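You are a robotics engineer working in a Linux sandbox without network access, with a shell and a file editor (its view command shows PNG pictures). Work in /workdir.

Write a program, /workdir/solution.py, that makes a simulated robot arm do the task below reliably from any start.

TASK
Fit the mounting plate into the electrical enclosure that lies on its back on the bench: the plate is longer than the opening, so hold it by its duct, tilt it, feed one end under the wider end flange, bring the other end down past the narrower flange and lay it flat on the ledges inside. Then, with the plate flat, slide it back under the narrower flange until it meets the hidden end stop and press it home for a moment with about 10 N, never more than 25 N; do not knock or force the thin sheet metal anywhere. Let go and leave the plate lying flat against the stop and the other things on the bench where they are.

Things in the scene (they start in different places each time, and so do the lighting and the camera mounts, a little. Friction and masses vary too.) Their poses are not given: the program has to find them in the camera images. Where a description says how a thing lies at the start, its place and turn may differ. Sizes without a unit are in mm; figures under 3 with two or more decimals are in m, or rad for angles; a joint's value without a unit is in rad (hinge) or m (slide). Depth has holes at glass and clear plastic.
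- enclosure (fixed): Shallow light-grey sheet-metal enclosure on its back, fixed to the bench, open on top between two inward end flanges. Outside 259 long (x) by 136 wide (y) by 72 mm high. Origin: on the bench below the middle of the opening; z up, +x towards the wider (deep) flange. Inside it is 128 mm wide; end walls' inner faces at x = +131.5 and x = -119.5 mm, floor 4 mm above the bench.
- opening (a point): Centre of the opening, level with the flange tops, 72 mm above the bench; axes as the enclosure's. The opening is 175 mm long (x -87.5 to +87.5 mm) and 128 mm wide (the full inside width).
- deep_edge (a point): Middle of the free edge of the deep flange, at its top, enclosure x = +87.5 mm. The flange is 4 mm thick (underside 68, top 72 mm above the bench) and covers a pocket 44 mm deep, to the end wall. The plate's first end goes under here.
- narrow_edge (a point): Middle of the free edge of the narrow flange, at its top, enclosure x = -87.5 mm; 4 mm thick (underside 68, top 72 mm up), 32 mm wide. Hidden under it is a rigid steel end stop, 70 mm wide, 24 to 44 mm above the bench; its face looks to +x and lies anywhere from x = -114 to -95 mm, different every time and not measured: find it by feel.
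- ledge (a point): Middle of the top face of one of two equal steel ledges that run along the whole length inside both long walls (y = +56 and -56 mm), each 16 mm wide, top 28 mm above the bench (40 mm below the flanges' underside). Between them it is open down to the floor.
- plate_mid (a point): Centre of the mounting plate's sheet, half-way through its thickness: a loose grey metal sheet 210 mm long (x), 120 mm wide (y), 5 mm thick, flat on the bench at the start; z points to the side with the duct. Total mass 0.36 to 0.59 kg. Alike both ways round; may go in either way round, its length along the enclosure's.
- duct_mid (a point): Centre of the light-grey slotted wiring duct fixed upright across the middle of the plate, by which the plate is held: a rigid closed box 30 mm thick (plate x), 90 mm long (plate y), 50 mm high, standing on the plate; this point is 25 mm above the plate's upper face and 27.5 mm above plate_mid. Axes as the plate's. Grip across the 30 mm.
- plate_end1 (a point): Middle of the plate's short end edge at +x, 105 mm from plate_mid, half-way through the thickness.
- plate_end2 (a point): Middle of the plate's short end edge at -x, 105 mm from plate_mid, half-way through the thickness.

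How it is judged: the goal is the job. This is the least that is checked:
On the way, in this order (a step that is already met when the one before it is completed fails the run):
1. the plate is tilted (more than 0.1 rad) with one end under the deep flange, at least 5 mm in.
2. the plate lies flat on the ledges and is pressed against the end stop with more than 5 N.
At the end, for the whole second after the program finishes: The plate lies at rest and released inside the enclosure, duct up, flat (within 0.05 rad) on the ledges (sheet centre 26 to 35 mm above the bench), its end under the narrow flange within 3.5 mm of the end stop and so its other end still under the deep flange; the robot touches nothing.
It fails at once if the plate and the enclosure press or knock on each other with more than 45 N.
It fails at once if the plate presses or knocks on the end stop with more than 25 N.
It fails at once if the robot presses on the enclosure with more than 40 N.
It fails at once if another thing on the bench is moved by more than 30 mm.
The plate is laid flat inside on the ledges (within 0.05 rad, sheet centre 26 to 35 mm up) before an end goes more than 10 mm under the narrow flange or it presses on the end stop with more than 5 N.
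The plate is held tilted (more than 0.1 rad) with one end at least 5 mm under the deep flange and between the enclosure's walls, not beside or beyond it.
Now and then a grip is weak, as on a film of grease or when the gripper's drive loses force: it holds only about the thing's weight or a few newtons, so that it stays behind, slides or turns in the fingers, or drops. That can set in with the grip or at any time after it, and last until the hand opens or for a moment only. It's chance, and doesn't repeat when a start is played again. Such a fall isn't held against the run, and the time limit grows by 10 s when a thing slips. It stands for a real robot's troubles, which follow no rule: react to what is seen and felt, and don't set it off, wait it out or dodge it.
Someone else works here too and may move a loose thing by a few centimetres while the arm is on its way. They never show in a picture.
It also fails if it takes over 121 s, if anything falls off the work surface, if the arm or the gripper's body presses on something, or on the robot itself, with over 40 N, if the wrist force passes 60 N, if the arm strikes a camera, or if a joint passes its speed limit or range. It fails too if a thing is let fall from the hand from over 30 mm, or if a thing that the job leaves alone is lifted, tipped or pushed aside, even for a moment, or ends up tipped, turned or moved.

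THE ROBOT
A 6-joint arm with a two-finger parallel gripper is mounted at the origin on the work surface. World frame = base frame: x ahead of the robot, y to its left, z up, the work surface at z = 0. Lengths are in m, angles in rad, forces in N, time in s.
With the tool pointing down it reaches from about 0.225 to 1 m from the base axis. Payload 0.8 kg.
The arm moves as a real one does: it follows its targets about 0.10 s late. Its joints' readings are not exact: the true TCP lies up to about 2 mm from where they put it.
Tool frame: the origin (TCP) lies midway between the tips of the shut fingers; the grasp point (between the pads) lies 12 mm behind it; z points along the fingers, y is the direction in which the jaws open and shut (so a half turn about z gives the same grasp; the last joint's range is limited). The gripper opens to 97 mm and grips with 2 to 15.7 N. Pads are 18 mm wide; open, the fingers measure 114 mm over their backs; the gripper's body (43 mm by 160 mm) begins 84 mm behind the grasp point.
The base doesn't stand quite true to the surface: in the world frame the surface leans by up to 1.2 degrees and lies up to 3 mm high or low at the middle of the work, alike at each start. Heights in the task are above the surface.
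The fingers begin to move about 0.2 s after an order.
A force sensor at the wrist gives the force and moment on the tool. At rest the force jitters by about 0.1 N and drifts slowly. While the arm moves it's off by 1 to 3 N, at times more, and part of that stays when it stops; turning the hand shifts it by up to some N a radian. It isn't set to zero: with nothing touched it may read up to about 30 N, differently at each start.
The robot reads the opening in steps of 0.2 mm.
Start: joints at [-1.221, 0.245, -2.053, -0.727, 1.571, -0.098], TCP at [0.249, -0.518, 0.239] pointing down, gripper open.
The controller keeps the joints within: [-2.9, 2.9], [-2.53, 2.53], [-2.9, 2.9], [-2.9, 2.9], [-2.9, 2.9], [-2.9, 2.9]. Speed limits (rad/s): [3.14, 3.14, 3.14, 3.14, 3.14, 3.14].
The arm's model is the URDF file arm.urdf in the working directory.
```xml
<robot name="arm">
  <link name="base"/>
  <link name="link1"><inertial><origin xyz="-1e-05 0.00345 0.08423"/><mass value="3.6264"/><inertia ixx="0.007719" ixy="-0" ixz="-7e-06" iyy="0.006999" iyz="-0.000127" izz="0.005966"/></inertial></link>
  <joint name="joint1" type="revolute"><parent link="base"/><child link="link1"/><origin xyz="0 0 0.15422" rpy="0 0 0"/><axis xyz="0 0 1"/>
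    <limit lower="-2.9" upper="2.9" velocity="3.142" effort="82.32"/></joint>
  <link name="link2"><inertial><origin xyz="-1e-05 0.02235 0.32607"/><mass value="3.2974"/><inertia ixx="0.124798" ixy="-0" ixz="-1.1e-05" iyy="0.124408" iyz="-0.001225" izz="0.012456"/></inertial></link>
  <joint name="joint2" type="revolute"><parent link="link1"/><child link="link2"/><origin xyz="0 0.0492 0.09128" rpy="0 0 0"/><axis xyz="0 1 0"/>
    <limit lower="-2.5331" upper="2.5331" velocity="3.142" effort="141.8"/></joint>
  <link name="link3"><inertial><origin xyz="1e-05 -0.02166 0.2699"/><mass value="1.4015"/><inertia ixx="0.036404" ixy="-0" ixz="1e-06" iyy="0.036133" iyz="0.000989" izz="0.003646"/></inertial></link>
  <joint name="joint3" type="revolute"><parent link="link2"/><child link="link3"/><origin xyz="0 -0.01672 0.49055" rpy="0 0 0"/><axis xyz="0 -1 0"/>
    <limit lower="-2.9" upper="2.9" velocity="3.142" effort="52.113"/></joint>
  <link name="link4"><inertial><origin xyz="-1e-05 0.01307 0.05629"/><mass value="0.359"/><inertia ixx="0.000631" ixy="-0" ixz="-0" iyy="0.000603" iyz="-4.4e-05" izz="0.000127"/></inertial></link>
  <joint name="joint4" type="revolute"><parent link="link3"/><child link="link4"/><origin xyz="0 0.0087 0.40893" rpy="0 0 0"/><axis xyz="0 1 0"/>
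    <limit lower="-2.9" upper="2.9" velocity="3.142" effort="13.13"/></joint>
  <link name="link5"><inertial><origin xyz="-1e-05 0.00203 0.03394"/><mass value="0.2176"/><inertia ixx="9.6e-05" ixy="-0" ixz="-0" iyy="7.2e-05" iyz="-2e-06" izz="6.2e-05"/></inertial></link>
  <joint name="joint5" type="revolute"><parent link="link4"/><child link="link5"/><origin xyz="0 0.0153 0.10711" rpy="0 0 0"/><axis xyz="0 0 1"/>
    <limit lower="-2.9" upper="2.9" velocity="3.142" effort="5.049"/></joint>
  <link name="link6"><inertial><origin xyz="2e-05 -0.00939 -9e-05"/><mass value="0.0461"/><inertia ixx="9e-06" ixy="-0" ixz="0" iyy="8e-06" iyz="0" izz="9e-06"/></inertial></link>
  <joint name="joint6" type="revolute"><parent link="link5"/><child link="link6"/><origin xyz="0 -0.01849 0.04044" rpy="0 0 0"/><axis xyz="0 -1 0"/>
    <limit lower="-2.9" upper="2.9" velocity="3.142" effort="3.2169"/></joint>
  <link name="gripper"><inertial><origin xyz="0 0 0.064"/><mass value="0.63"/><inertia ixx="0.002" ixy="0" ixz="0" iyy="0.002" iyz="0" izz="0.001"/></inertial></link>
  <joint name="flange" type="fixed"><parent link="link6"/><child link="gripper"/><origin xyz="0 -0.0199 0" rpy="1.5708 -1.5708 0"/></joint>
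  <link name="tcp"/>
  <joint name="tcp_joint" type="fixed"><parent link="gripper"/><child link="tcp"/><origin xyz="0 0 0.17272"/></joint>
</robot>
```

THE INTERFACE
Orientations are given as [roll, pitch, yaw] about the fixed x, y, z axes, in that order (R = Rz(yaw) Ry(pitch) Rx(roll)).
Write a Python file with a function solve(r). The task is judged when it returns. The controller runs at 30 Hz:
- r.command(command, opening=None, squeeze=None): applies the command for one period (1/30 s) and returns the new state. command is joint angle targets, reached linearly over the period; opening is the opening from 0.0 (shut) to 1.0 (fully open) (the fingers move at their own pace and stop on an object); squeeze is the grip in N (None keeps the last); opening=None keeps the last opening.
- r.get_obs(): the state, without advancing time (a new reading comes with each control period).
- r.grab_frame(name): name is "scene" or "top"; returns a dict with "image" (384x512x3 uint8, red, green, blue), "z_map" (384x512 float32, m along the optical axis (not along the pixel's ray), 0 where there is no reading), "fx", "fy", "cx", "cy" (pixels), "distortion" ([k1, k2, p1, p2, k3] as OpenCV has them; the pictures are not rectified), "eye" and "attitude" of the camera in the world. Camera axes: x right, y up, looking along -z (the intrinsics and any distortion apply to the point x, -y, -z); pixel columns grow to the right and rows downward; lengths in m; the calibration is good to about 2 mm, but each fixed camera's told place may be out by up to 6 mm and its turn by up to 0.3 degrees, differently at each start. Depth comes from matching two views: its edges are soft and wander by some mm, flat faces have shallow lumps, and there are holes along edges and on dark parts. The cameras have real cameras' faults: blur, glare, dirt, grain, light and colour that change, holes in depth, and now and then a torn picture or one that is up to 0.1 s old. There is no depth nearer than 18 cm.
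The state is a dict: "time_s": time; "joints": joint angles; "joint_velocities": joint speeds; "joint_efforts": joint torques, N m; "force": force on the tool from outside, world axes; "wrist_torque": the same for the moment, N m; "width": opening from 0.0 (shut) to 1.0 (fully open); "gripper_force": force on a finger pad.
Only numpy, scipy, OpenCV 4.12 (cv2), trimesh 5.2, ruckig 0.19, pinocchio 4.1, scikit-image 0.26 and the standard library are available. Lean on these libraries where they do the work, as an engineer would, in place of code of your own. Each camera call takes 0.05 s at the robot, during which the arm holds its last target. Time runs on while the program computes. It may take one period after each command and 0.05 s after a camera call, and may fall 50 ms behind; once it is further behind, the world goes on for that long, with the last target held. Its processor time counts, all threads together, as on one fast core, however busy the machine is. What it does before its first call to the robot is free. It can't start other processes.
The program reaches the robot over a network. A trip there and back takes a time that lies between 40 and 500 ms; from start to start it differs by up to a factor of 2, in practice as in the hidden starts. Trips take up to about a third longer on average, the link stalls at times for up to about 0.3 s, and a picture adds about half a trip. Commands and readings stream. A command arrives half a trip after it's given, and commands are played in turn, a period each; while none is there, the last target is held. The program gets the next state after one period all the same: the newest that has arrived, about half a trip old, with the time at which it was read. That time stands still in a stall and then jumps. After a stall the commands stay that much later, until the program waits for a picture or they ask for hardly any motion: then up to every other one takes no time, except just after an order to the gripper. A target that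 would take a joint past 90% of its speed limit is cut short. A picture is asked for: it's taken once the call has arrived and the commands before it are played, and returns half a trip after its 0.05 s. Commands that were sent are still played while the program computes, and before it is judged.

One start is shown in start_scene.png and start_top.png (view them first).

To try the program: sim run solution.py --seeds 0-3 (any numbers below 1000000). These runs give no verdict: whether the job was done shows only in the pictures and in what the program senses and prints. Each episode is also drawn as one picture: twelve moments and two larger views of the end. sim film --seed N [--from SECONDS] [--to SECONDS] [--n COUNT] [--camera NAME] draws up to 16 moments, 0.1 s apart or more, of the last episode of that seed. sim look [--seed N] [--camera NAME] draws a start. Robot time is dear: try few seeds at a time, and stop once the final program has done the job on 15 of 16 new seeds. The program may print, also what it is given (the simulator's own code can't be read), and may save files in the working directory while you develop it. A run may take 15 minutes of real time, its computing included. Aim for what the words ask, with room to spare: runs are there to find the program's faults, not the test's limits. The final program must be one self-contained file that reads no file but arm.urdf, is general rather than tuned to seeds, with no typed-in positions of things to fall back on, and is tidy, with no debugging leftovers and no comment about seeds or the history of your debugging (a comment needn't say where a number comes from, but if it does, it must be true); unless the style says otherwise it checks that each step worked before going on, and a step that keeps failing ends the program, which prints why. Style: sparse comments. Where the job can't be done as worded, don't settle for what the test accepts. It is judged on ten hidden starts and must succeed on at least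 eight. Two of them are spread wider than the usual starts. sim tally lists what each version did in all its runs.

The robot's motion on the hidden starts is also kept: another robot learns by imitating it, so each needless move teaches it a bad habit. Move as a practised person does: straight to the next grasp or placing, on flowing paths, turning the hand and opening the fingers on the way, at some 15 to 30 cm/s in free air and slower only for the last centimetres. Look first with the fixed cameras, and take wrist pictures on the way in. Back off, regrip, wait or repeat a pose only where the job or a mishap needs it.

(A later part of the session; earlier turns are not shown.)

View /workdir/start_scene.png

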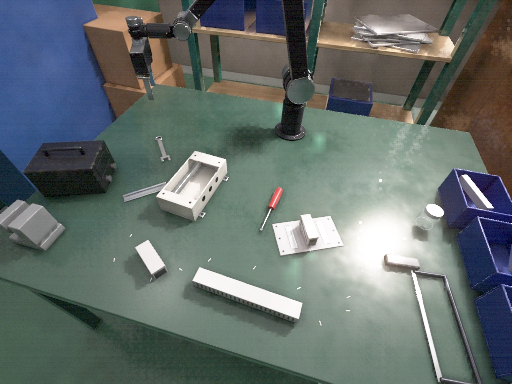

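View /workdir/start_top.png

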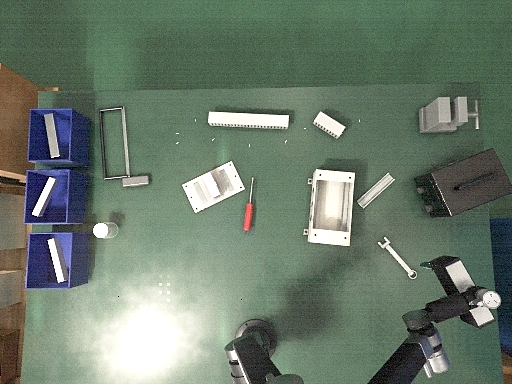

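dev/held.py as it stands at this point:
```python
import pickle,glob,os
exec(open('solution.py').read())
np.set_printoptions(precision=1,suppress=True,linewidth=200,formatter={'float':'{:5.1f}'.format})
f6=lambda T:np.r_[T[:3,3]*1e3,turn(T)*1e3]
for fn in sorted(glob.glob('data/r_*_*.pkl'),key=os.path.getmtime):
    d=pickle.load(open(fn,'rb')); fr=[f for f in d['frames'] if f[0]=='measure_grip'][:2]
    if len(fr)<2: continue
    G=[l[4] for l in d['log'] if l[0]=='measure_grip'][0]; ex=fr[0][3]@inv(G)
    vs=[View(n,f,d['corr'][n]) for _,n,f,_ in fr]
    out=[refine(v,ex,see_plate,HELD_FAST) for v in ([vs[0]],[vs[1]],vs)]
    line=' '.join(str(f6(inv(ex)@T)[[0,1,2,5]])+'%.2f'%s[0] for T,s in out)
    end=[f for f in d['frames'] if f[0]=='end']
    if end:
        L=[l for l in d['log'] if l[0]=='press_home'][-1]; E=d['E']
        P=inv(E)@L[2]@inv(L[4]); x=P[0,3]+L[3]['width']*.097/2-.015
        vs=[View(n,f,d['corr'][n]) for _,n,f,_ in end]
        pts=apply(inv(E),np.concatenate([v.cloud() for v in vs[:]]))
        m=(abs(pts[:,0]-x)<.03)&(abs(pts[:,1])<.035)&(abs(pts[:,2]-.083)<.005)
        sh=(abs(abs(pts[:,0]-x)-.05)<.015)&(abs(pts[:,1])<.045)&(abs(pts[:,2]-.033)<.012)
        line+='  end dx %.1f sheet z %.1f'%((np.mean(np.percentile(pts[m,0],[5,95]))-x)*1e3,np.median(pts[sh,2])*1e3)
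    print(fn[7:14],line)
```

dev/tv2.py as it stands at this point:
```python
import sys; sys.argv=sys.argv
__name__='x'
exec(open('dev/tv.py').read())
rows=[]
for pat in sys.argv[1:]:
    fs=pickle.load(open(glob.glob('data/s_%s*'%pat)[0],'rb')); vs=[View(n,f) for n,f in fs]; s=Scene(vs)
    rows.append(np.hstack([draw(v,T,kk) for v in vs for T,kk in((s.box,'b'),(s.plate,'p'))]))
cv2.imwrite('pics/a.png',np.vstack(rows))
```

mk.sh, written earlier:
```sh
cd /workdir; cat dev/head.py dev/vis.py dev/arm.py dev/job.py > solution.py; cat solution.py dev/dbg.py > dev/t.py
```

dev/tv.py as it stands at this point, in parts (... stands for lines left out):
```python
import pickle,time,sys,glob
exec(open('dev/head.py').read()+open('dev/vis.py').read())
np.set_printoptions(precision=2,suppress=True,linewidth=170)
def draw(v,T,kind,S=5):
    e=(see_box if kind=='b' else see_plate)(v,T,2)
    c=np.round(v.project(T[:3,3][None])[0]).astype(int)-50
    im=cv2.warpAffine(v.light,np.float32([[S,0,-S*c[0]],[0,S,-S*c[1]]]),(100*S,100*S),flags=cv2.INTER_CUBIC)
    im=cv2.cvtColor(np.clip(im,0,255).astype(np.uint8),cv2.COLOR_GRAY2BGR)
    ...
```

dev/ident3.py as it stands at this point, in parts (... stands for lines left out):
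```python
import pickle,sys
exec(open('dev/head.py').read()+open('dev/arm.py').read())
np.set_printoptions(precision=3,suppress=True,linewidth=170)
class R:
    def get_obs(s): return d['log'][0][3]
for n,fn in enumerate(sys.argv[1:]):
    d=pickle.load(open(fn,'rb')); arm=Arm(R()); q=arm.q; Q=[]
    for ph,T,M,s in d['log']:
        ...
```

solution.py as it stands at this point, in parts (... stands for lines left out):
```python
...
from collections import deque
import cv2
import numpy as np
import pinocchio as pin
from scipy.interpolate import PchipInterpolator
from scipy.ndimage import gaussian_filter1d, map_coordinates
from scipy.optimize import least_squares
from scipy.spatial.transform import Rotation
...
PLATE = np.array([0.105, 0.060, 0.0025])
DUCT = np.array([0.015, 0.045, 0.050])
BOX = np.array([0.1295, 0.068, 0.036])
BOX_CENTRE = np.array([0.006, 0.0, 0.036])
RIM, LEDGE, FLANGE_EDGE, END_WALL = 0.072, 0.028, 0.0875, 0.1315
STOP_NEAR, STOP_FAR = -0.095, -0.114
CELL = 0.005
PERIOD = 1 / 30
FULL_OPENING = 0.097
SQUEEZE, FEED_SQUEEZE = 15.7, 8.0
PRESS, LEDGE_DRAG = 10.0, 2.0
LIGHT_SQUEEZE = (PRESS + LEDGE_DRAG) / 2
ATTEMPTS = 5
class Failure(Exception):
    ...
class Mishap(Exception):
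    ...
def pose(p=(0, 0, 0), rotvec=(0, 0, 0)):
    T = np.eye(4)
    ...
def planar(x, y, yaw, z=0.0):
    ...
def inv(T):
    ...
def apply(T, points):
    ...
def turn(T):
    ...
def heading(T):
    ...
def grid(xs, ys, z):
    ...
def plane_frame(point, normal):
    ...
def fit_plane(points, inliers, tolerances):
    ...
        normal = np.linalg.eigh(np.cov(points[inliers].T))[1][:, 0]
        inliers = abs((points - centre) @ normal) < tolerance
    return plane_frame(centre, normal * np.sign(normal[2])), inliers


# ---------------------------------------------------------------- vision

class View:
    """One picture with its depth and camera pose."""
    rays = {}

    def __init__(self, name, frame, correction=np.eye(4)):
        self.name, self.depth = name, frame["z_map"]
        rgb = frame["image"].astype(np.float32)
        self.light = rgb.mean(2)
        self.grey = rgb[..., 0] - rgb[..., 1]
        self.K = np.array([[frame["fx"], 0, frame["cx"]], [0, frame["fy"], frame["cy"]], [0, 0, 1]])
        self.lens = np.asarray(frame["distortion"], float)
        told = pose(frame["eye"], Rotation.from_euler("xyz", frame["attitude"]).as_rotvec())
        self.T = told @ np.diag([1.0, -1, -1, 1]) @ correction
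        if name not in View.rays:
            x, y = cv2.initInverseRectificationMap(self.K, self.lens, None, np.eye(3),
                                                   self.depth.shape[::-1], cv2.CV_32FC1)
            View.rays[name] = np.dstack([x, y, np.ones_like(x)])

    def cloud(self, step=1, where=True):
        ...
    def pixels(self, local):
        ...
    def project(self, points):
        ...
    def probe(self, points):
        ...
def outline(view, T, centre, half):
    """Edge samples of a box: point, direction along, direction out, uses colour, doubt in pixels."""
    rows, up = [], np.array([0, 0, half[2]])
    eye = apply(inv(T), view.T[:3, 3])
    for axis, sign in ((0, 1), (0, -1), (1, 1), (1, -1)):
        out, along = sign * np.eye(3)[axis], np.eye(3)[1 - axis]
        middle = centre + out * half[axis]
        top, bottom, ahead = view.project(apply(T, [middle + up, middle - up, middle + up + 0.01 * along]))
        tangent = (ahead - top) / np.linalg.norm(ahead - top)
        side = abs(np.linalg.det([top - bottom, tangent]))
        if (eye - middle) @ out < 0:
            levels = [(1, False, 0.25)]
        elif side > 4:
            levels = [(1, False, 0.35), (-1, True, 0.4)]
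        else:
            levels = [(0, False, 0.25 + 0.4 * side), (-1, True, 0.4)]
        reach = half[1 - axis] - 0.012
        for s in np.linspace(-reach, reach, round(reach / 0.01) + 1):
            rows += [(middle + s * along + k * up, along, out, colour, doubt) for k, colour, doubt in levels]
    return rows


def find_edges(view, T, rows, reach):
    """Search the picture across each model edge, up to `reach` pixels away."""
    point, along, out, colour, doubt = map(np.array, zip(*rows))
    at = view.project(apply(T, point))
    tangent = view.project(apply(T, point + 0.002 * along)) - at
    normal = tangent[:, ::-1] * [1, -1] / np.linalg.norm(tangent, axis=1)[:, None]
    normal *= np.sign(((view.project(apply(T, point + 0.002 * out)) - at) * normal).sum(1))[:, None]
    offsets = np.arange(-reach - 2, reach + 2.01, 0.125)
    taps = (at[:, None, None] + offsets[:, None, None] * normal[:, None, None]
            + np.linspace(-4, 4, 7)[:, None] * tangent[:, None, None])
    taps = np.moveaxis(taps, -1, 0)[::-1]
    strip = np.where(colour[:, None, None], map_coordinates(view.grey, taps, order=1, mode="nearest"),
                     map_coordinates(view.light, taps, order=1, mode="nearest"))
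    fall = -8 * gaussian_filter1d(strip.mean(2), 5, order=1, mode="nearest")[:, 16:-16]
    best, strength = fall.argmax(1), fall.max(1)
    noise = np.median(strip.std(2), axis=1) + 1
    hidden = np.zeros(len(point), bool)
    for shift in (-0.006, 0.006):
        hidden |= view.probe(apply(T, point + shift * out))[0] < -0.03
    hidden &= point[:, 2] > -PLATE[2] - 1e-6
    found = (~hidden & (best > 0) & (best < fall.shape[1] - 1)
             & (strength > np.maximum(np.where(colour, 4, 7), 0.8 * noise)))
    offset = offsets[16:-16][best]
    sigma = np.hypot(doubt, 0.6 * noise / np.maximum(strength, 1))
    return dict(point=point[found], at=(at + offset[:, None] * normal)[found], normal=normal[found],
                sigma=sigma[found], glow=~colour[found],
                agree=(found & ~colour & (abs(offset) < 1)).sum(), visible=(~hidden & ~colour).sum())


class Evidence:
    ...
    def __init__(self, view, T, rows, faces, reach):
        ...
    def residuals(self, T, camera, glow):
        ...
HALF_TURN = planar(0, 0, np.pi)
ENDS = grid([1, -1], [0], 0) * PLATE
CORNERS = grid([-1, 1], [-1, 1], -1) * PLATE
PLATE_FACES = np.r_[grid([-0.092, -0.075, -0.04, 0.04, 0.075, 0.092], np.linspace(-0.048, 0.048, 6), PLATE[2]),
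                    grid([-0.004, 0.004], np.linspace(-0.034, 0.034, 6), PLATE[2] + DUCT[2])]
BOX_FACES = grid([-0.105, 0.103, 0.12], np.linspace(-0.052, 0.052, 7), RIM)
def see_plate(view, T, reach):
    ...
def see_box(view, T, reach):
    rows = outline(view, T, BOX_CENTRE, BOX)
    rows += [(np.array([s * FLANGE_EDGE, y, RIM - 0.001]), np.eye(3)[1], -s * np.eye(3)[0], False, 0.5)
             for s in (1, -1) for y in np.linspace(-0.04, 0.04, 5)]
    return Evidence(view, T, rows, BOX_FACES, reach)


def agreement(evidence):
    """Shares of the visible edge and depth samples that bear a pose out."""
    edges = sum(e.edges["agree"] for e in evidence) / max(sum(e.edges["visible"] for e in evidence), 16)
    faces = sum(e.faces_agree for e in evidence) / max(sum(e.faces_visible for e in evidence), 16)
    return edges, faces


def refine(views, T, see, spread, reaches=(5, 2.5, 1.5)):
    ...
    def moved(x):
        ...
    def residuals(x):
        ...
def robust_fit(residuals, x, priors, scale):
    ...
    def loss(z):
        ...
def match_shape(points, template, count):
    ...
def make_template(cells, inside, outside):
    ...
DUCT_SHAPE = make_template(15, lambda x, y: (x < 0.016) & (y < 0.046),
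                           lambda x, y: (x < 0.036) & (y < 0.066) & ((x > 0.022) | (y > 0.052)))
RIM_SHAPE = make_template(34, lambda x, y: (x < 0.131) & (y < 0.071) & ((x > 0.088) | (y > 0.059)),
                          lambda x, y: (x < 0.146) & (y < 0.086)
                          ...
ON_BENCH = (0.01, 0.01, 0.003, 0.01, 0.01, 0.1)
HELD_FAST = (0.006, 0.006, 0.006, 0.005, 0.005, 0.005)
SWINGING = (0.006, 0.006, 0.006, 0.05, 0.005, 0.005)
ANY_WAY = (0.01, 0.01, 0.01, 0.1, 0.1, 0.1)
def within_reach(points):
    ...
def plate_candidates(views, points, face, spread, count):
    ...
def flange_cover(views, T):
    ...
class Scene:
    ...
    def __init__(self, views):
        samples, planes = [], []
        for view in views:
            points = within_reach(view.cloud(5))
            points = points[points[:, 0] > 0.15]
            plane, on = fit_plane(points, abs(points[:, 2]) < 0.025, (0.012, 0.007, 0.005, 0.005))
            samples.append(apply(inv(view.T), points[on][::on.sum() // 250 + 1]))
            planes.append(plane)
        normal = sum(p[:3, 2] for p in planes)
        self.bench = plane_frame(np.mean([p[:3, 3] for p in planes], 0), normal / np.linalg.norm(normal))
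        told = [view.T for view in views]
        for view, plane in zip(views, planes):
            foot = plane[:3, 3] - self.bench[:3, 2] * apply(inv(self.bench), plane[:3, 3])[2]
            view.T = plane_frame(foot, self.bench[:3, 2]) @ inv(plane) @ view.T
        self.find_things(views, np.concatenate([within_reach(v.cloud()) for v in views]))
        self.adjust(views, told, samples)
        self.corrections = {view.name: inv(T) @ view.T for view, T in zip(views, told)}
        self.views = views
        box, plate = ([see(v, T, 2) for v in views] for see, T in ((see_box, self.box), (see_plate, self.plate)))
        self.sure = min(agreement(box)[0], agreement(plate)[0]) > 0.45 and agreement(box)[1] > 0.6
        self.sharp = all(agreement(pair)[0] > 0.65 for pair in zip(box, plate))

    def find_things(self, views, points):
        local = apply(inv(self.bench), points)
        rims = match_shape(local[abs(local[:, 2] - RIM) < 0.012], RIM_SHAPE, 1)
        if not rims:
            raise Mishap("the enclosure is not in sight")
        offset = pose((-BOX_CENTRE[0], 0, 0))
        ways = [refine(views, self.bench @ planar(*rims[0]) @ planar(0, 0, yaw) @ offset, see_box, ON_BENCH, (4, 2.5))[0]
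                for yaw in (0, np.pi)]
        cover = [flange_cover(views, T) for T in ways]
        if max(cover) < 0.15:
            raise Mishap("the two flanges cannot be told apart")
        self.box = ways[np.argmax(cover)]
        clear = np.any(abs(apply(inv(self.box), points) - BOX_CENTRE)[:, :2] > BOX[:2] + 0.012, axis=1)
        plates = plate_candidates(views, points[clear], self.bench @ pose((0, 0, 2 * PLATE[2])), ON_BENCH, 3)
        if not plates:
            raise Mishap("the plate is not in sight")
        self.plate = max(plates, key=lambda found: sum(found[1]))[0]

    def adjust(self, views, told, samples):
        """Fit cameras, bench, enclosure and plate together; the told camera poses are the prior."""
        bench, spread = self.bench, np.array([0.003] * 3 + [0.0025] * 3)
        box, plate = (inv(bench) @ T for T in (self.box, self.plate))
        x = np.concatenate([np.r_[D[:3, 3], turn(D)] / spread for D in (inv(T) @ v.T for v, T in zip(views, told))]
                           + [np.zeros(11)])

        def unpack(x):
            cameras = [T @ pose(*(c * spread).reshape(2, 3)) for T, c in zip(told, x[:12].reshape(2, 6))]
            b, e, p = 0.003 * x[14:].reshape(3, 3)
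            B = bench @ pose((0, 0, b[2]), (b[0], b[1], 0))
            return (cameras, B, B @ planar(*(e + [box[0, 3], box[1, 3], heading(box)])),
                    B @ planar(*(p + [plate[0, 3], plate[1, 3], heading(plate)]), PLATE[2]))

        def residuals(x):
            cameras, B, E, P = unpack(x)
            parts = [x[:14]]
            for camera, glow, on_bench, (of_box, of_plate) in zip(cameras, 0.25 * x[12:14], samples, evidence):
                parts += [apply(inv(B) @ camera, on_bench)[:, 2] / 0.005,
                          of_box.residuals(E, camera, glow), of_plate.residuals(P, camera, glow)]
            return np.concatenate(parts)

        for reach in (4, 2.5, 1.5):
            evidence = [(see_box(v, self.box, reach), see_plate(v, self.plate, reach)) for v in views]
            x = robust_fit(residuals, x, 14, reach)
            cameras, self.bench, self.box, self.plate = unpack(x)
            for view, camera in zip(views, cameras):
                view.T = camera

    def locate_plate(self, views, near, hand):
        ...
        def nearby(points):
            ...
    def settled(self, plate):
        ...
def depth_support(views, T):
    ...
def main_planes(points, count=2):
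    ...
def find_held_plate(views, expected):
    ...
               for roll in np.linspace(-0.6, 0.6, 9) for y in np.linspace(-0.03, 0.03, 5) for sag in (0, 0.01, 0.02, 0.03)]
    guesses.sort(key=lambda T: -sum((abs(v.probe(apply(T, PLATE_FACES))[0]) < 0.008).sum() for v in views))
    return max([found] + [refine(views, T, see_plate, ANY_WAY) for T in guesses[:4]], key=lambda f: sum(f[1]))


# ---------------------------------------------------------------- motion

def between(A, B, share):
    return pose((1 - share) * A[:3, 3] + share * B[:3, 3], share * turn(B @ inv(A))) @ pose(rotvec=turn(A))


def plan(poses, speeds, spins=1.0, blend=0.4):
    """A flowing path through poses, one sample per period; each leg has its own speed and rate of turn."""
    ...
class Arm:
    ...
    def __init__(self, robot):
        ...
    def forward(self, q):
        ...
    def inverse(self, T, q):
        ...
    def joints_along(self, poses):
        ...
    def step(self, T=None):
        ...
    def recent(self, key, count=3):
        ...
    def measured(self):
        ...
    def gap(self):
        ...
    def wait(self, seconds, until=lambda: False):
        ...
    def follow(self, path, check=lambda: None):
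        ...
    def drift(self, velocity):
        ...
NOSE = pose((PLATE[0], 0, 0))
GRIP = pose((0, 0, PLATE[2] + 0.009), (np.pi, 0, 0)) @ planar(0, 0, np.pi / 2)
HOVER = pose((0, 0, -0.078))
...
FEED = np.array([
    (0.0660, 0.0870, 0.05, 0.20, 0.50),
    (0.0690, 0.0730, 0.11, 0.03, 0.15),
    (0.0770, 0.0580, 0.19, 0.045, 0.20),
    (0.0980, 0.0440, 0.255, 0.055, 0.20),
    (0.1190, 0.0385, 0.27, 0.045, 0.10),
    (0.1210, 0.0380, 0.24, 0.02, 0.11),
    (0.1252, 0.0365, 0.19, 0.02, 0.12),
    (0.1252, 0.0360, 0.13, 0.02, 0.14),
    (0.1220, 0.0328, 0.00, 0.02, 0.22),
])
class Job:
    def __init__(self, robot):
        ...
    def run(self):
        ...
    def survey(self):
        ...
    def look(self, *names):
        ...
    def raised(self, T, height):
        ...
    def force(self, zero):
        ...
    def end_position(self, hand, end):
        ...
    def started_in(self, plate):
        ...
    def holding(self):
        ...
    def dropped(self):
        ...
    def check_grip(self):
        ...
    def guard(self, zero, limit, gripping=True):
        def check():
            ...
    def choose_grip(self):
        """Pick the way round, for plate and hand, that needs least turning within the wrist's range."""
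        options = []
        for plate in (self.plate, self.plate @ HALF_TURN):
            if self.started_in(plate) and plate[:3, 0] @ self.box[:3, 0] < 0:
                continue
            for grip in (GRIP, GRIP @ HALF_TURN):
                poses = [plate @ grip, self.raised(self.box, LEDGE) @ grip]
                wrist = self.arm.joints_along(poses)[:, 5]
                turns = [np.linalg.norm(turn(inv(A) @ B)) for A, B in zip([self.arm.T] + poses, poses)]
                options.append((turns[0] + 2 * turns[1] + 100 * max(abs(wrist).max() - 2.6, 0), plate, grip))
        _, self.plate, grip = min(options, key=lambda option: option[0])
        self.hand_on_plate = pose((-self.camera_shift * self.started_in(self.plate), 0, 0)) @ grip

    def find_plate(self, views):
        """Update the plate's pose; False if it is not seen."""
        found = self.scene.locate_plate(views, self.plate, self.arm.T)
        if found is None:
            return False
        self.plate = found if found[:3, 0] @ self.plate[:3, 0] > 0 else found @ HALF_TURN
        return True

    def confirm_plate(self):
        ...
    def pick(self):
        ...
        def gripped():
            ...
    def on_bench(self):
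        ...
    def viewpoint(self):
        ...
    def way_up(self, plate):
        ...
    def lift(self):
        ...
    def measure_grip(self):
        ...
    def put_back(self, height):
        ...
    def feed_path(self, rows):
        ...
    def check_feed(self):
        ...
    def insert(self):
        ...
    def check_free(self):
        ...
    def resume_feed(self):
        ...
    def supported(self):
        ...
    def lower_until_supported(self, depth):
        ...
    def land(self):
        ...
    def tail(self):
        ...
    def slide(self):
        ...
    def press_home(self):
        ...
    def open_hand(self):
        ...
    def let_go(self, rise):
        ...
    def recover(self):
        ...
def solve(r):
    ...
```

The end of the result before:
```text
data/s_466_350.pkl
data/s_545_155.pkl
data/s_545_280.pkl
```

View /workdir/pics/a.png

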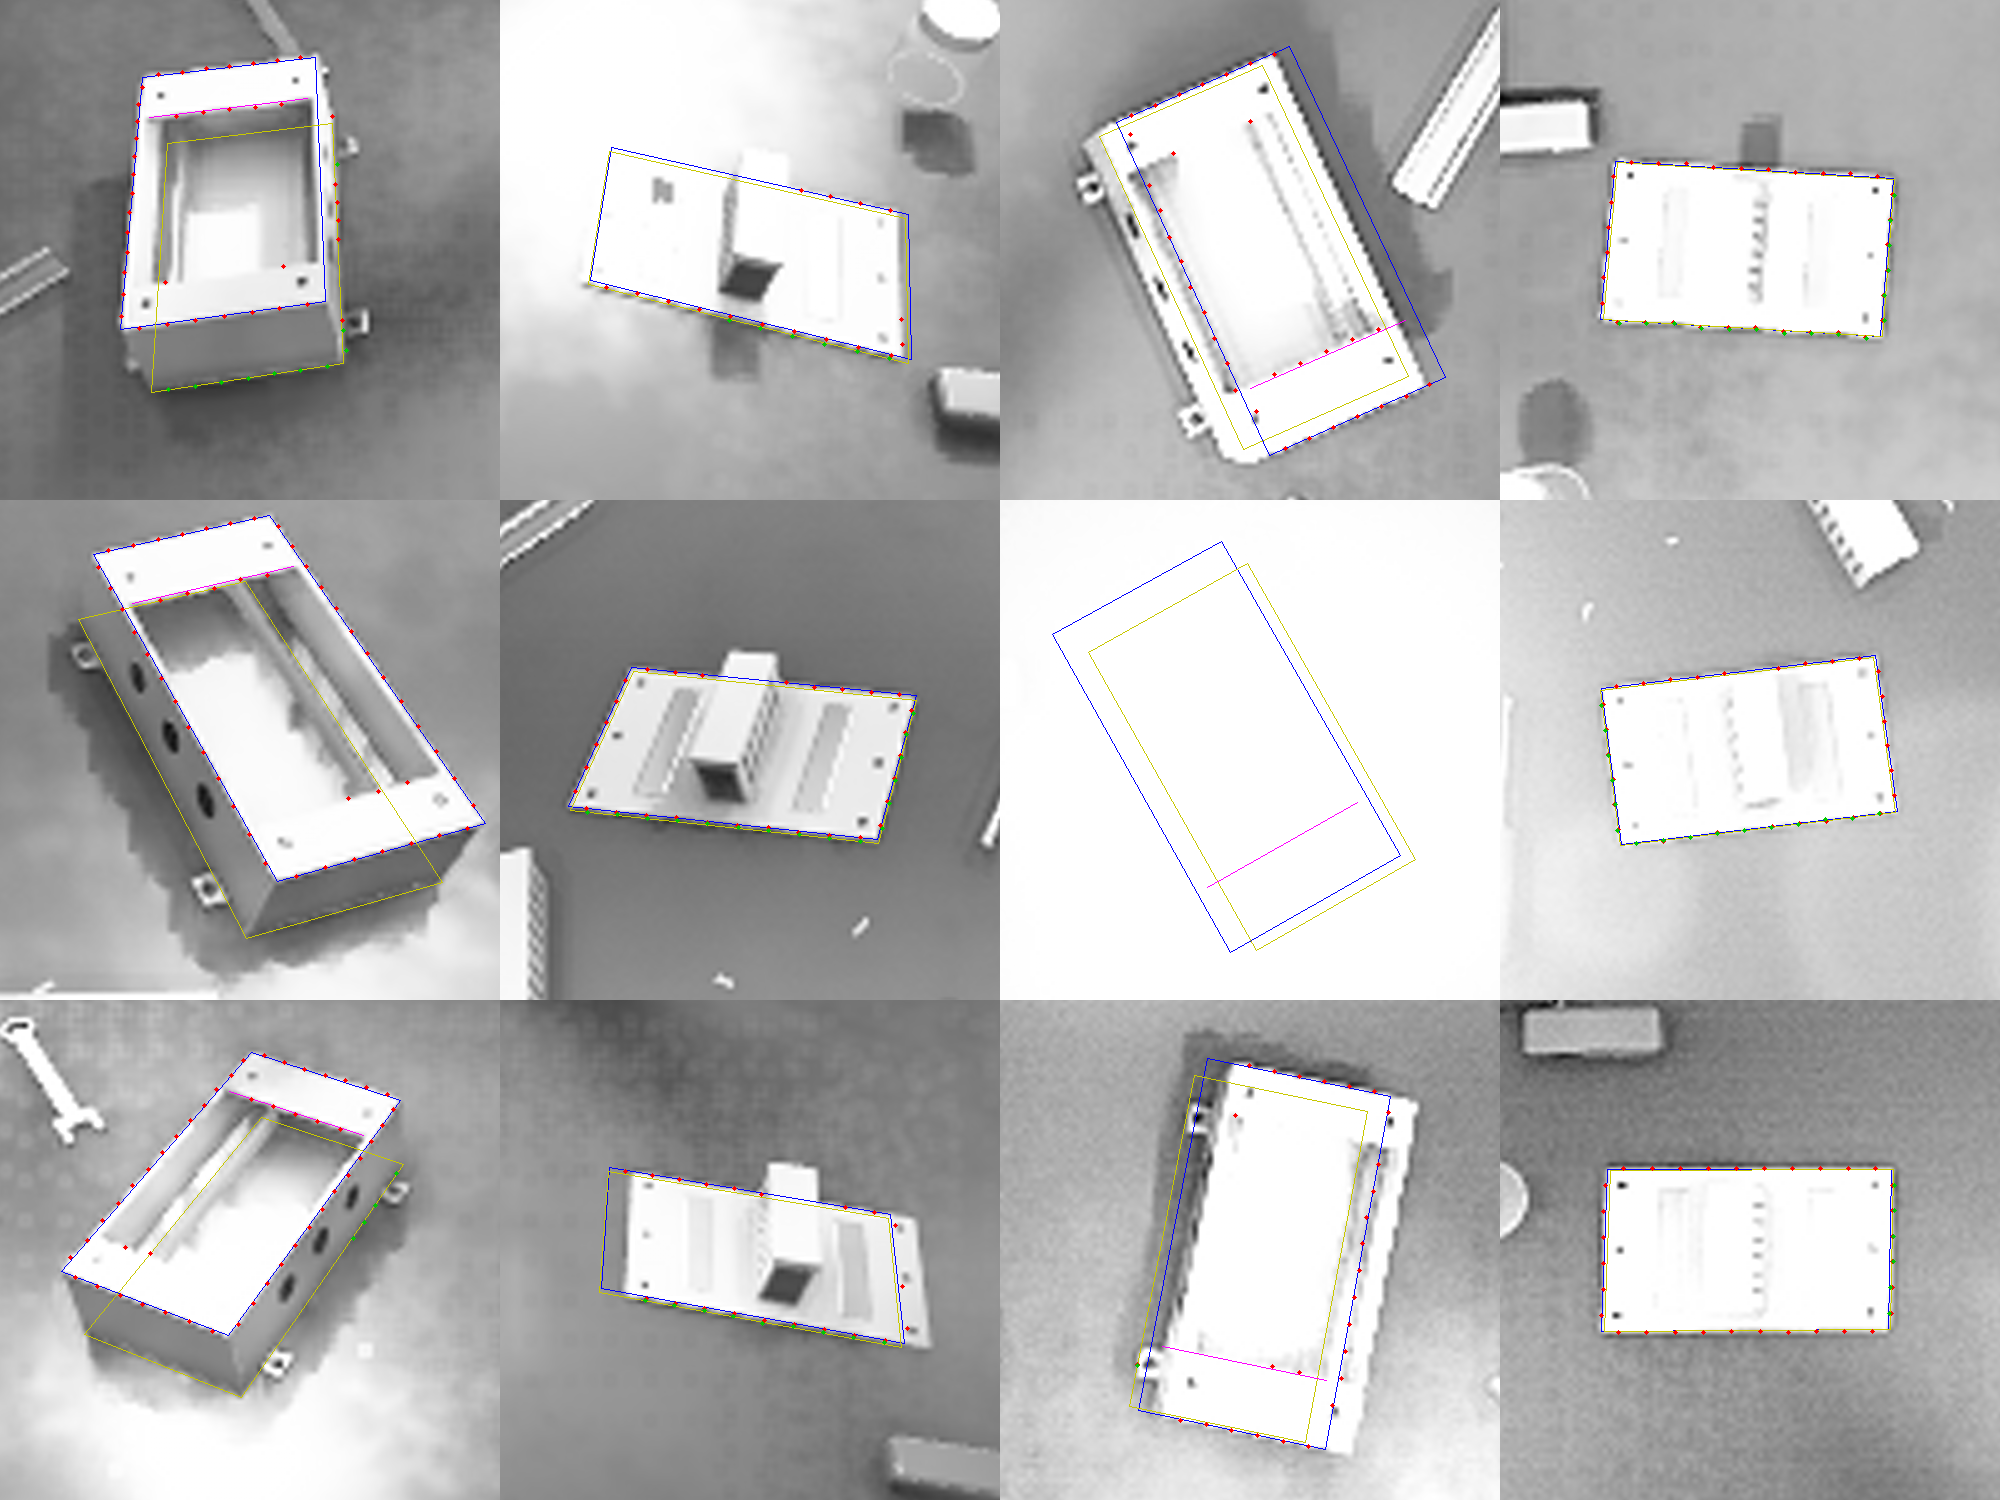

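```bash
cd /workdir; python - <<'E'
s=open('dev/vis.py').read()
s=s.replace('''        self.light = rgb.mean(2)
        self.grey = rgb[..., 0] - rgb[..., 1]
''','''        valid = cv2.GaussianBlur((self.depth > 0).astype(np.float32), (0, 0), 1.0)
        filled = np.where(self.depth > 0, self.depth, cv2.GaussianBlur(self.depth, (0, 0), 1.0) / (valid + 1e-9))
        self.channels = [rgb.mean(2), rgb[..., 0] - rgb[..., 1], -1000 * filled]
''')
s=s.replace('class View:','LIGHT, GREYNESS, NEARNESS = range(3)\n\n\nclass View:')
s=s.replace("direction out, uses colour, doubt","direction out, channel, doubt")
s=s.replace("[(1, False, 0.25)]","[(1, LIGHT, 0.25), (1, NEARNESS, 1.2)]").replace("[(1, False, 0.35), (-1, True, 0.4)]","[(1, LIGHT, 0.35), (-1, GREYNESS, 0.4)]").replace("[(0, False, 0.25 + 0.4 * side), (-1, True, 0.4)]","[(0, LIGHT, 0.25 + 0.4 * side), (-1, GREYNESS, 0.4)]")
s=s.replace("along, out, colour, doubt) for k, colour, doubt in levels","along, out, channel, doubt) for k, channel, doubt in levels")
s=s.replace("point, along, out, colour, doubt = map","point, along, out, channel, doubt = map")
s=s.replace('''    strip = np.where(colour[:, None, None], map_coordinates(view.grey, taps, order=1, mode="nearest"),
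                     map_coordinates(view.light, taps, order=1, mode="nearest"))
''','''    strip = np.empty(taps.shape[1:])
    for k, image in enumerate(view.channels):
        strip[channel == k] = map_coordinates(image, taps[:, channel == k], order=1, mode="nearest")
''')
s=s.replace("np.where(colour, 4, 7)","np.array([7, 4, 12])[channel]")
s=s.replace('''    offset = offsets[16:-16][best]
''','''    offset, light = offsets[16:-16][best], channel == LIGHT
''').replace("glow=~colour[found],","glow=light[found], channel=channel[found], offset=offset[found],").replace("& ~colour &","& light &").replace("(~hidden & ~colour)","(~hidden & light)")
s=s.replace("-s * np.eye(3)[0], False, 0.5)","-s * np.eye(3)[0], LIGHT, 0.5)")
open('dev/vis.py','w').write(s)
E
sed -i 's/v.light/v.channels[0]/' dev/tv.py; sh dev/mk.sh; cat > dev/de.py <<'E'
import pickle,glob
exec(open('solution.py').read())
np.set_printoptions(precision=2,suppress=True,linewidth=200)
for fn in sorted(glob.glob('data/s_*.pkl'))[::2]:
    vs=[View(n,f) for n,f in pickle.load(open(fn,'rb'))]; s=Scene(vs); out=[]
    for v in vs:
        e=see_box(v,s.box,5).edges; m=e['channel']==2; p=e['point'][m]; o=e['offset'][m]
        for sel in (abs(p[:,1])>.067,abs(p[:,1])<.067): out.append('%2d %5.2f %4.2f |'%(sel.sum(),np.median(o[sel]) if sel.any() else 9,o[sel].std() if sel.any() else 0))
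    print(fn,*out)
E
python dev/de.py
```

```text
data/s_382_311.pkl 13  0.25 0.45 |  7  0.38 0.27 | 13 -0.12 0.36 | 14  0.00 0.37 |
data/s_436_216.pkl 13  0.12 0.41 |  7  0.12 0.19 | 13  0.50 0.31 | 14  0.50 0.53 |
data/s_443_276.pkl 13  0.12 0.30 |  7  0.12 0.16 | 13 -0.12 0.38 | 14 -0.38 0.72 |
data/s_450_248.pkl 26  0.00 0.45 |  7 -0.25 0.31 | 13  0.12 0.66 | 14  0.62 0.58 |
data/s_456_280.pkl 26  0.12 0.76 |  7  0.38 0.40 | 13 -0.50 0.35 | 14  0.12 0.54 |
data/s_466_350.pkl 13 -0.25 0.29 |  7  0.25 0.22 | 13 -3.38 0.37 | 13 -0.62 0.62 |
data/s_490_225.pkl 13  0.00 0.20 |  7 -0.12 0.49 | 13  0.25 0.38 |  7 -0.50 0.31 |
data/s_499_213.pkl 13  0.00 0.34 |  7 -0.12 0.29 | 13 -0.12 0.57 | 14  0.12 0.49 |
data/s_500_336.pkl 13  0.25 0.31 |  7 -0.12 0.27 | 13  0.50 0.43 | 14  0.31 0.69 |
data/s_502_286.pkl 13 -0.12 0.23 |  7 -0.25 0.16 | 13  0.38 0.42 |  7  0.12 0.50 |
data/s_521_162.pkl 13 -0.12 0.25 |  7  0.12 0.31 | 13  0.50 0.69 | 14  0.19 0.55 |
data/s_545_155.pkl 13 -0.12 0.36 |  7  0.12 0.47 | 13  0.12 0.52 | 14 -0.25 0.48 |
data/s_559_223.pkl 13  0.00 0.44 |  7  0.12 0.26 | 13 -0.12 0.58 |  7  0.25 0.61 |
data/s_572_261.pkl 13  0.25 0.30 |  7  0.75 0.30 | 13  0.12 0.30 |  7  0.38 0.35 |
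data/s_583_170.pkl 13  0.25 0.30 |  7  0.12 0.31 | 13 -0.38 0.63 |  7 -0.62 0.39 |
```

```bash
cd /workdir; python - <<'E'
s=open('dev/vis.py').read()
s=s.replace("(1, NEARNESS, 1.2)","(1, NEARNESS, 0.9)").replace(" channel=channel[found], offset=offset[found],","")
s=s.replace('''    hidden &= point[:, 2] > -PLATE[2] - 1e-6
''','''    hidden |= (channel == LIGHT) & (strip.mean(2).min(1) > 240)
''')
s=s.replace('''def agreement(''','''def see_rim(view, T, reach):
    rows = [row for row in outline(view, T, BOX_CENTRE, BOX) if row[3] == NEARNESS]
    return Evidence(view, T, rows, BOX_FACES, reach)


def agreement(''')
s=s.replace('''        self.find_things(views, np.concatenate([within_reach(v.cloud()) for v in views]))
''','''        self.find_box(views)
        self.find_plate(views)
''')
a=s.index("    def find_things"); b=s.index("        cover = [")
s=s[:a]+'''    def find_box(self, views):
        """Find the rim in depth, and shift the cameras along the bench until they agree on its place."""
        local = apply(inv(self.bench), np.concatenate([within_reach(v.cloud()) for v in views]))
        rims = match_shape(local[abs(local[:, 2] - RIM) < 0.012], RIM_SHAPE, 1)
        if not rims:
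            raise Mishap("the enclosure is not in sight")
        to_origin = pose((-BOX_CENTRE[0], 0, 0))
        rough = self.bench @ planar(*rims[0]) @ to_origin
        seen = [refine([v], rough, see_rim, (0.015, 0.015, 1e-4, 1e-4, 1e-4, 0.05), (7, 3))[0] for v in views]
        middle = between(*seen, 0.5)
        for view, T in zip(views, seen):
            view.T = pose(middle[:3, 3] - T[:3, 3]) @ view.T
        ways = [middle, middle @ inv(to_origin) @ HALF_TURN @ to_origin]
'''+s[b:]
s=s.replace('''        clear = np.any(''','''
    def find_plate(self, views):
        points = np.concatenate([within_reach(v.cloud()) for v in views])
        clear = np.any(''')
s=s.replace('''        for reach in (4, 2.5, 1.5):
            evidence = [(see_box(v, self.box, reach),''','''        for reach in (4, 2.5, 1.5):
            evidence = [(see_box(v, self.box, min(reach, 2)),''')
s=s.replace('''self.sure = min(agreement(box)[0], agreement(plate)[0]) > 0.45 and agreement(box)[1] > 0.6
        self.sharp = all(agreement(pair)[0] > 0.65 for pair in zip(box, plate))''','''self.sure = min(agreement(box)[0], agreement(plate)[0]) > 0.45 and agreement(box)[1] > 0.6
        self.sharp = all(e.edges["agree"] >= share * e.edges["visible"] - 3
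                         for things, share in ((box, 0.6), (plate, 0.8)) for e in things)''')
open('dev/vis.py','w').write(s)
s=open('dev/arm.py').read()
a=s.index('def between'); b=s.index('def plan')
fn=s[a:b]; s=s[:a]+s[b:]; open('dev/arm.py','w').write(s)
s=open('dev/head.py').read(); s=s.replace('def grid(',fn+'def grid('); open('dev/head.py','w').write(s)
s=open('dev/job.py').read()
s=s.replace('''        options = []
''','''        options, viewpoint = [], self.viewpoint()
''').replace("[plate @ grip, self.raised(self.box, LEDGE) @ grip]","[plate @ grip, viewpoint @ grip, self.raised(self.box, LEDGE) @ grip]")
open('dev/job.py','w').write(s)
E
sh dev/mk.sh; cat > dev/sv.py <<'E'
import pickle,glob,time
exec(open('solution.py').read())
np.set_printoptions(precision=2,suppress=True,linewidth=200)
rng=np.random.default_rng(1)
for fn in sorted(glob.glob('data/s_*.pkl')):
    fs=pickle.load(open(fn,'rb')); t=time.process_time(); vs=[View(n,f) for n,f in fs]; s=Scene(vs); t=time.process_time()-t
    dev=[]
    for k in range(2):
        v2=[View(n,f) for n,f in fs]; d=rng.normal(size=2); d*=.008/np.linalg.norm(d); v2[0].T=pose((*d,0))@v2[0].T
        s2=Scene(v2); a=(inv(s.box)@s.plate)[:2,3]-(inv(s2.box)@s2.plate)[:2,3]
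        dev.append(max(np.abs(v.project(apply(T,ENDS)).mean(0)-w.project(apply(U,ENDS)).mean(0)).max() for v,w in zip(vs,v2) for T,U in((s.box,s2.box),(s.plate,s2.plate))))
    print(fn[7:14],'%.2f'%t,s.sure,s.sharp,np.array([agreement([see(v,T,2)])[0] for see,T in((see_box,s.box),(see_plate,s.plate)) for v in vs]),np.array([1e3*(inv(s.box)@refine([v],s.box,see_box,(.02,.02,1e-4,1e-4,1e-4,.1),(2,1.5))[0])[1,3] for v in vs]),'perturbed px',np.array(dev))
E
export OMP_NUM_THREADS=1; python dev/sv.py; python dev/dry.py; python dev/held.py | cut -c1-110;  python dev/tv2.py 46?_3[45] 54?_2[78] 4[56]?_22[23]
```

View /workdir/pics/a.png

```text
382_311 0.46 True True [0.88 0.76 1.   1.  ] [-0.65 -0.01] perturbed px [0.01 0.02]
426_308 0.33 True True [0.95 1.   1.   1.  ] [-0.26  0.17] perturbed px [0.01 0.02]
436_216 0.34 True True [0.86 0.83 1.   1.  ] [-0.89  0.16] perturbed px [0.03 0.01]
440_291 0.34 True True [0.76 0.76 1.   1.  ] [-0.49 -0.27] perturbed px [0.01 0.01]
443_276 0.33 True True [0.91 0.76 1.   1.  ] [ 0.19 -0.13] perturbed px [0.03 0.01]
444_318 0.36 True True [0.92 0.73 1.   1.  ] [-0.59  0.28] perturbed px [0.01 0.01]
450_248 0.34 True True [1.   0.73 1.   1.  ] [ 0.11 -0.19] perturbed px [0.01 0.02]
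454_218 0.34 True True [0.97 0.84 1.   1.  ] [ 0.76 -0.85] perturbed px [0.01 0.01]
456_280 0.34 True True [1.   0.72 1.   1.  ] [ 0.12 -0.17] perturbed px [0.02 0.02]
459_223 0.33 True True [0.96 0.91 1.   1.  ] [-0.24  0.29] perturbed px [0.01 0.01]
466_350 0.35 True True [0.85 0.79 0.81 1.  ] [ 0.71 -0.  ] perturbed px [0.03 0.04]
474_267 0.34 True True [0.98 0.97 1.   1.  ] [-0.11  0.14] perturbed px [0.02 0.02]
490_225 0.34 True True [0.81 0.82 1.   1.  ] [0.26 0.29] perturbed px [0.03 0.04]
499_148 0.34 True True [0.94 1.   1.   1.  ] [0.18 0.12] perturbed px [0.01 0.01]
499_213 0.30 True True [0.88 0.79 1.   1.  ] [0.46 0.25] perturbed px [0.02 0.01]
500_260 0.34 True True [0.93 0.76 1.   1.  ] [-0.92  0.73] perturbed px [0.01 0.03]
500_336 0.33 True True [0.98 0.88 1.   1.  ] [0.17 0.45] perturbed px [0.01 0.02]
502_164 0.33 True True [1.   0.92 1.   1.  ] [ 0.22 -0.41] perturbed px [0.01 0.02]
502_286 0.35 True True [0.94 0.74 1.   1.  ] [ 0.27 -0.45] perturbed px [0.02 0.02]
515_247 0.36 True True [0.91 0.72 1.   1.  ] [-0.36  0.83] perturbed px [0.03 0.03]
521_162 0.35 True True [0.94 0.98 1.   1.  ] [-0.93  0.55] perturbed px [0.03 0.03]
525_278 0.33 True True [0.92 0.75 0.97 1.  ] [-1.04  0.09] perturbed px [0.03 0.01]
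545_155 0.32 True True [0.84 0.76 1.   1.  ] [-0.33  0.29] perturbed px [0.03 0.02]
545_280 0.33 True True [1. 0. 1. 1.] [ 0.14 -1.33] perturbed px [0.04 0.08]
559_223 0.33 True True [0.83 1.   1.   1.  ] [-0.49  0.2 ] perturbed px [0.02 0.02]
565_196 0.33 True True [0.78 0.94 1.   1.  ] [ 0.11 -0.23] perturbed px [0.02 0.02]
572_261 0.35 True True [0.9  0.86 1.   1.  ] [ 0.33 -0.22] perturbed px [0.02 0.01]
575_256 0.34 True True [0.87 1.   1.   1.  ] [ 0.16 -0.08] perturbed px [0.02 0.02]
583_170 0.34 True True [0.98 0.98 1.   1.  ] [ 0.12 -1.12] perturbed px [0.02 0.02]
593_122 0.31 True True [0.98 1.   1.   1.  ] [-0.32  0.12] perturbed px [0.02 0.02]
[0.88 0.7  0.8  0.72 0.24 2.28] [0.76 0.53 0.58 0.55 0.23 1.88] [1.22 0.91 2.87 2.29 1.84 2.68] [0.01700413 0.03458513]
477_236 [ -1.0  -1.5   0.2   0.6]0.96 [ -1.2  -1.8   0.9   0.4]0.96 [ -1.3  -1.8   0.6   0.6]0.96  end dx -2.4
507_98. [ -0.0   2.1  -0.2  -4.9]0.96 [  0.7   0.6  -1.0   1.6]1.00 [  0.4   1.1  -0.5  -4.1]1.00  end dx -4.1
469_259 [  1.2   2.7  -0.4  -2.3]1.00 [  0.4   2.3  -0.5   1.3]0.96 [  0.6   2.4   0.2  -0.4]0.98  end dx -1.9
594_188 [  1.0   2.3  -1.0   1.2]0.96 [ -1.2   3.1   1.6  -3.7]0.96 [ -1.0   2.8   1.3  -0.9]0.96  end dx -3.2
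556_193 [ -1.2  -2.8   1.8  -1.7]1.00 [ -0.9  -1.3   1.9  -0.4]1.00 [ -0.7  -1.8   0.6   0.1]1.00  end dx -3.7
598_216 [  2.0   5.0  -0.2   3.1]0.96 [  0.2   5.7  -0.3   0.2]0.89 [  1.0   5.2   0.3   2.5]0.98  end dx -3.4
559_253 [ -0.9   0.3   2.5  -1.0]1.00 [ -1.8   0.8   2.7  -0.3]1.00 [ -1.5   0.6   3.0   0.1]0.98  end dx -4.7
485_221 [  5.7  -3.1  -0.0  -1.0]0.93 [  2.8  -2.8   0.1  -0.2]0.93 [  3.5  -2.9   0.8  -0.7]0.89  end dx -2.7
557_174 [ -0.1   0.4 -24.0  -2.3]1.00 [ -1.1   1.1 -20.6   1.0]1.00 [ -0.8   0.7 -23.6   0.5]1.00  end dx -4.3
539_133 [ -1.9  -0.7   0.0  -2.3]0.96 [ -2.1  -0.3   1.7   0.1]0.96 [ -2.3  -0.6   0.3  -0.6]0.96  end dx -1.4
580_219 [  2.7  -3.6   2.6   1.4]1.00 [  1.7  -3.1   0.0   0.1]0.96 [  2.4  -3.2   2.3   1.1]0.96  end dx -1.8
577_236 [  5.3   2.5  -0.6  -1.9]1.00 [  1.7   1.8   1.2  -2.4]1.00 [  2.8   1.8   1.9  -1.9]1.00  end dx -3.0
495_263 [  0.4  -1.2   0.6  -2.0]0.96 [ -0.1  -0.3   1.5  -2.6]0.92 [  0.1  -0.7   0.4  -2.0]0.94  end dx -2.5
500_267 [ -1.3   0.6   0.8  -3.3]0.97 [ -1.9   0.8   0.9   0.5]0.96 [ -1.9   0.7   1.3  -1.8]0.96  end dx -1.2
542_162 [  0.8  -2.3  -0.9   1.7]1.00 [  1.1  -1.7   0.4  -0.8]1.00 [  0.8  -1.9  -0.3   0.1]1.00  end dx -3.2
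560_226 [  1.2   0.6  -3.8   0.7]1.00 [ -0.7   1.5  -2.6  -0.9]1.00 [  0.2   1.1  -3.4   0.7]1.00  end dx -1.6
480_184 [ -0.8  -1.2   0.0   0.9]1.00 [ -0.6  -1.3   0.1   0.3]1.00 [ -0.7  -1.2  -0.2   0.7]1.00  end dx -3.4
440_286 [  1.0  -1.8   1.3  -0.6]1.00 [  0.3  -1.0   3.3  -0.5]1.00 [  0.4  -1.4   1.4  -0.2]1.00  end dx -3.8
```

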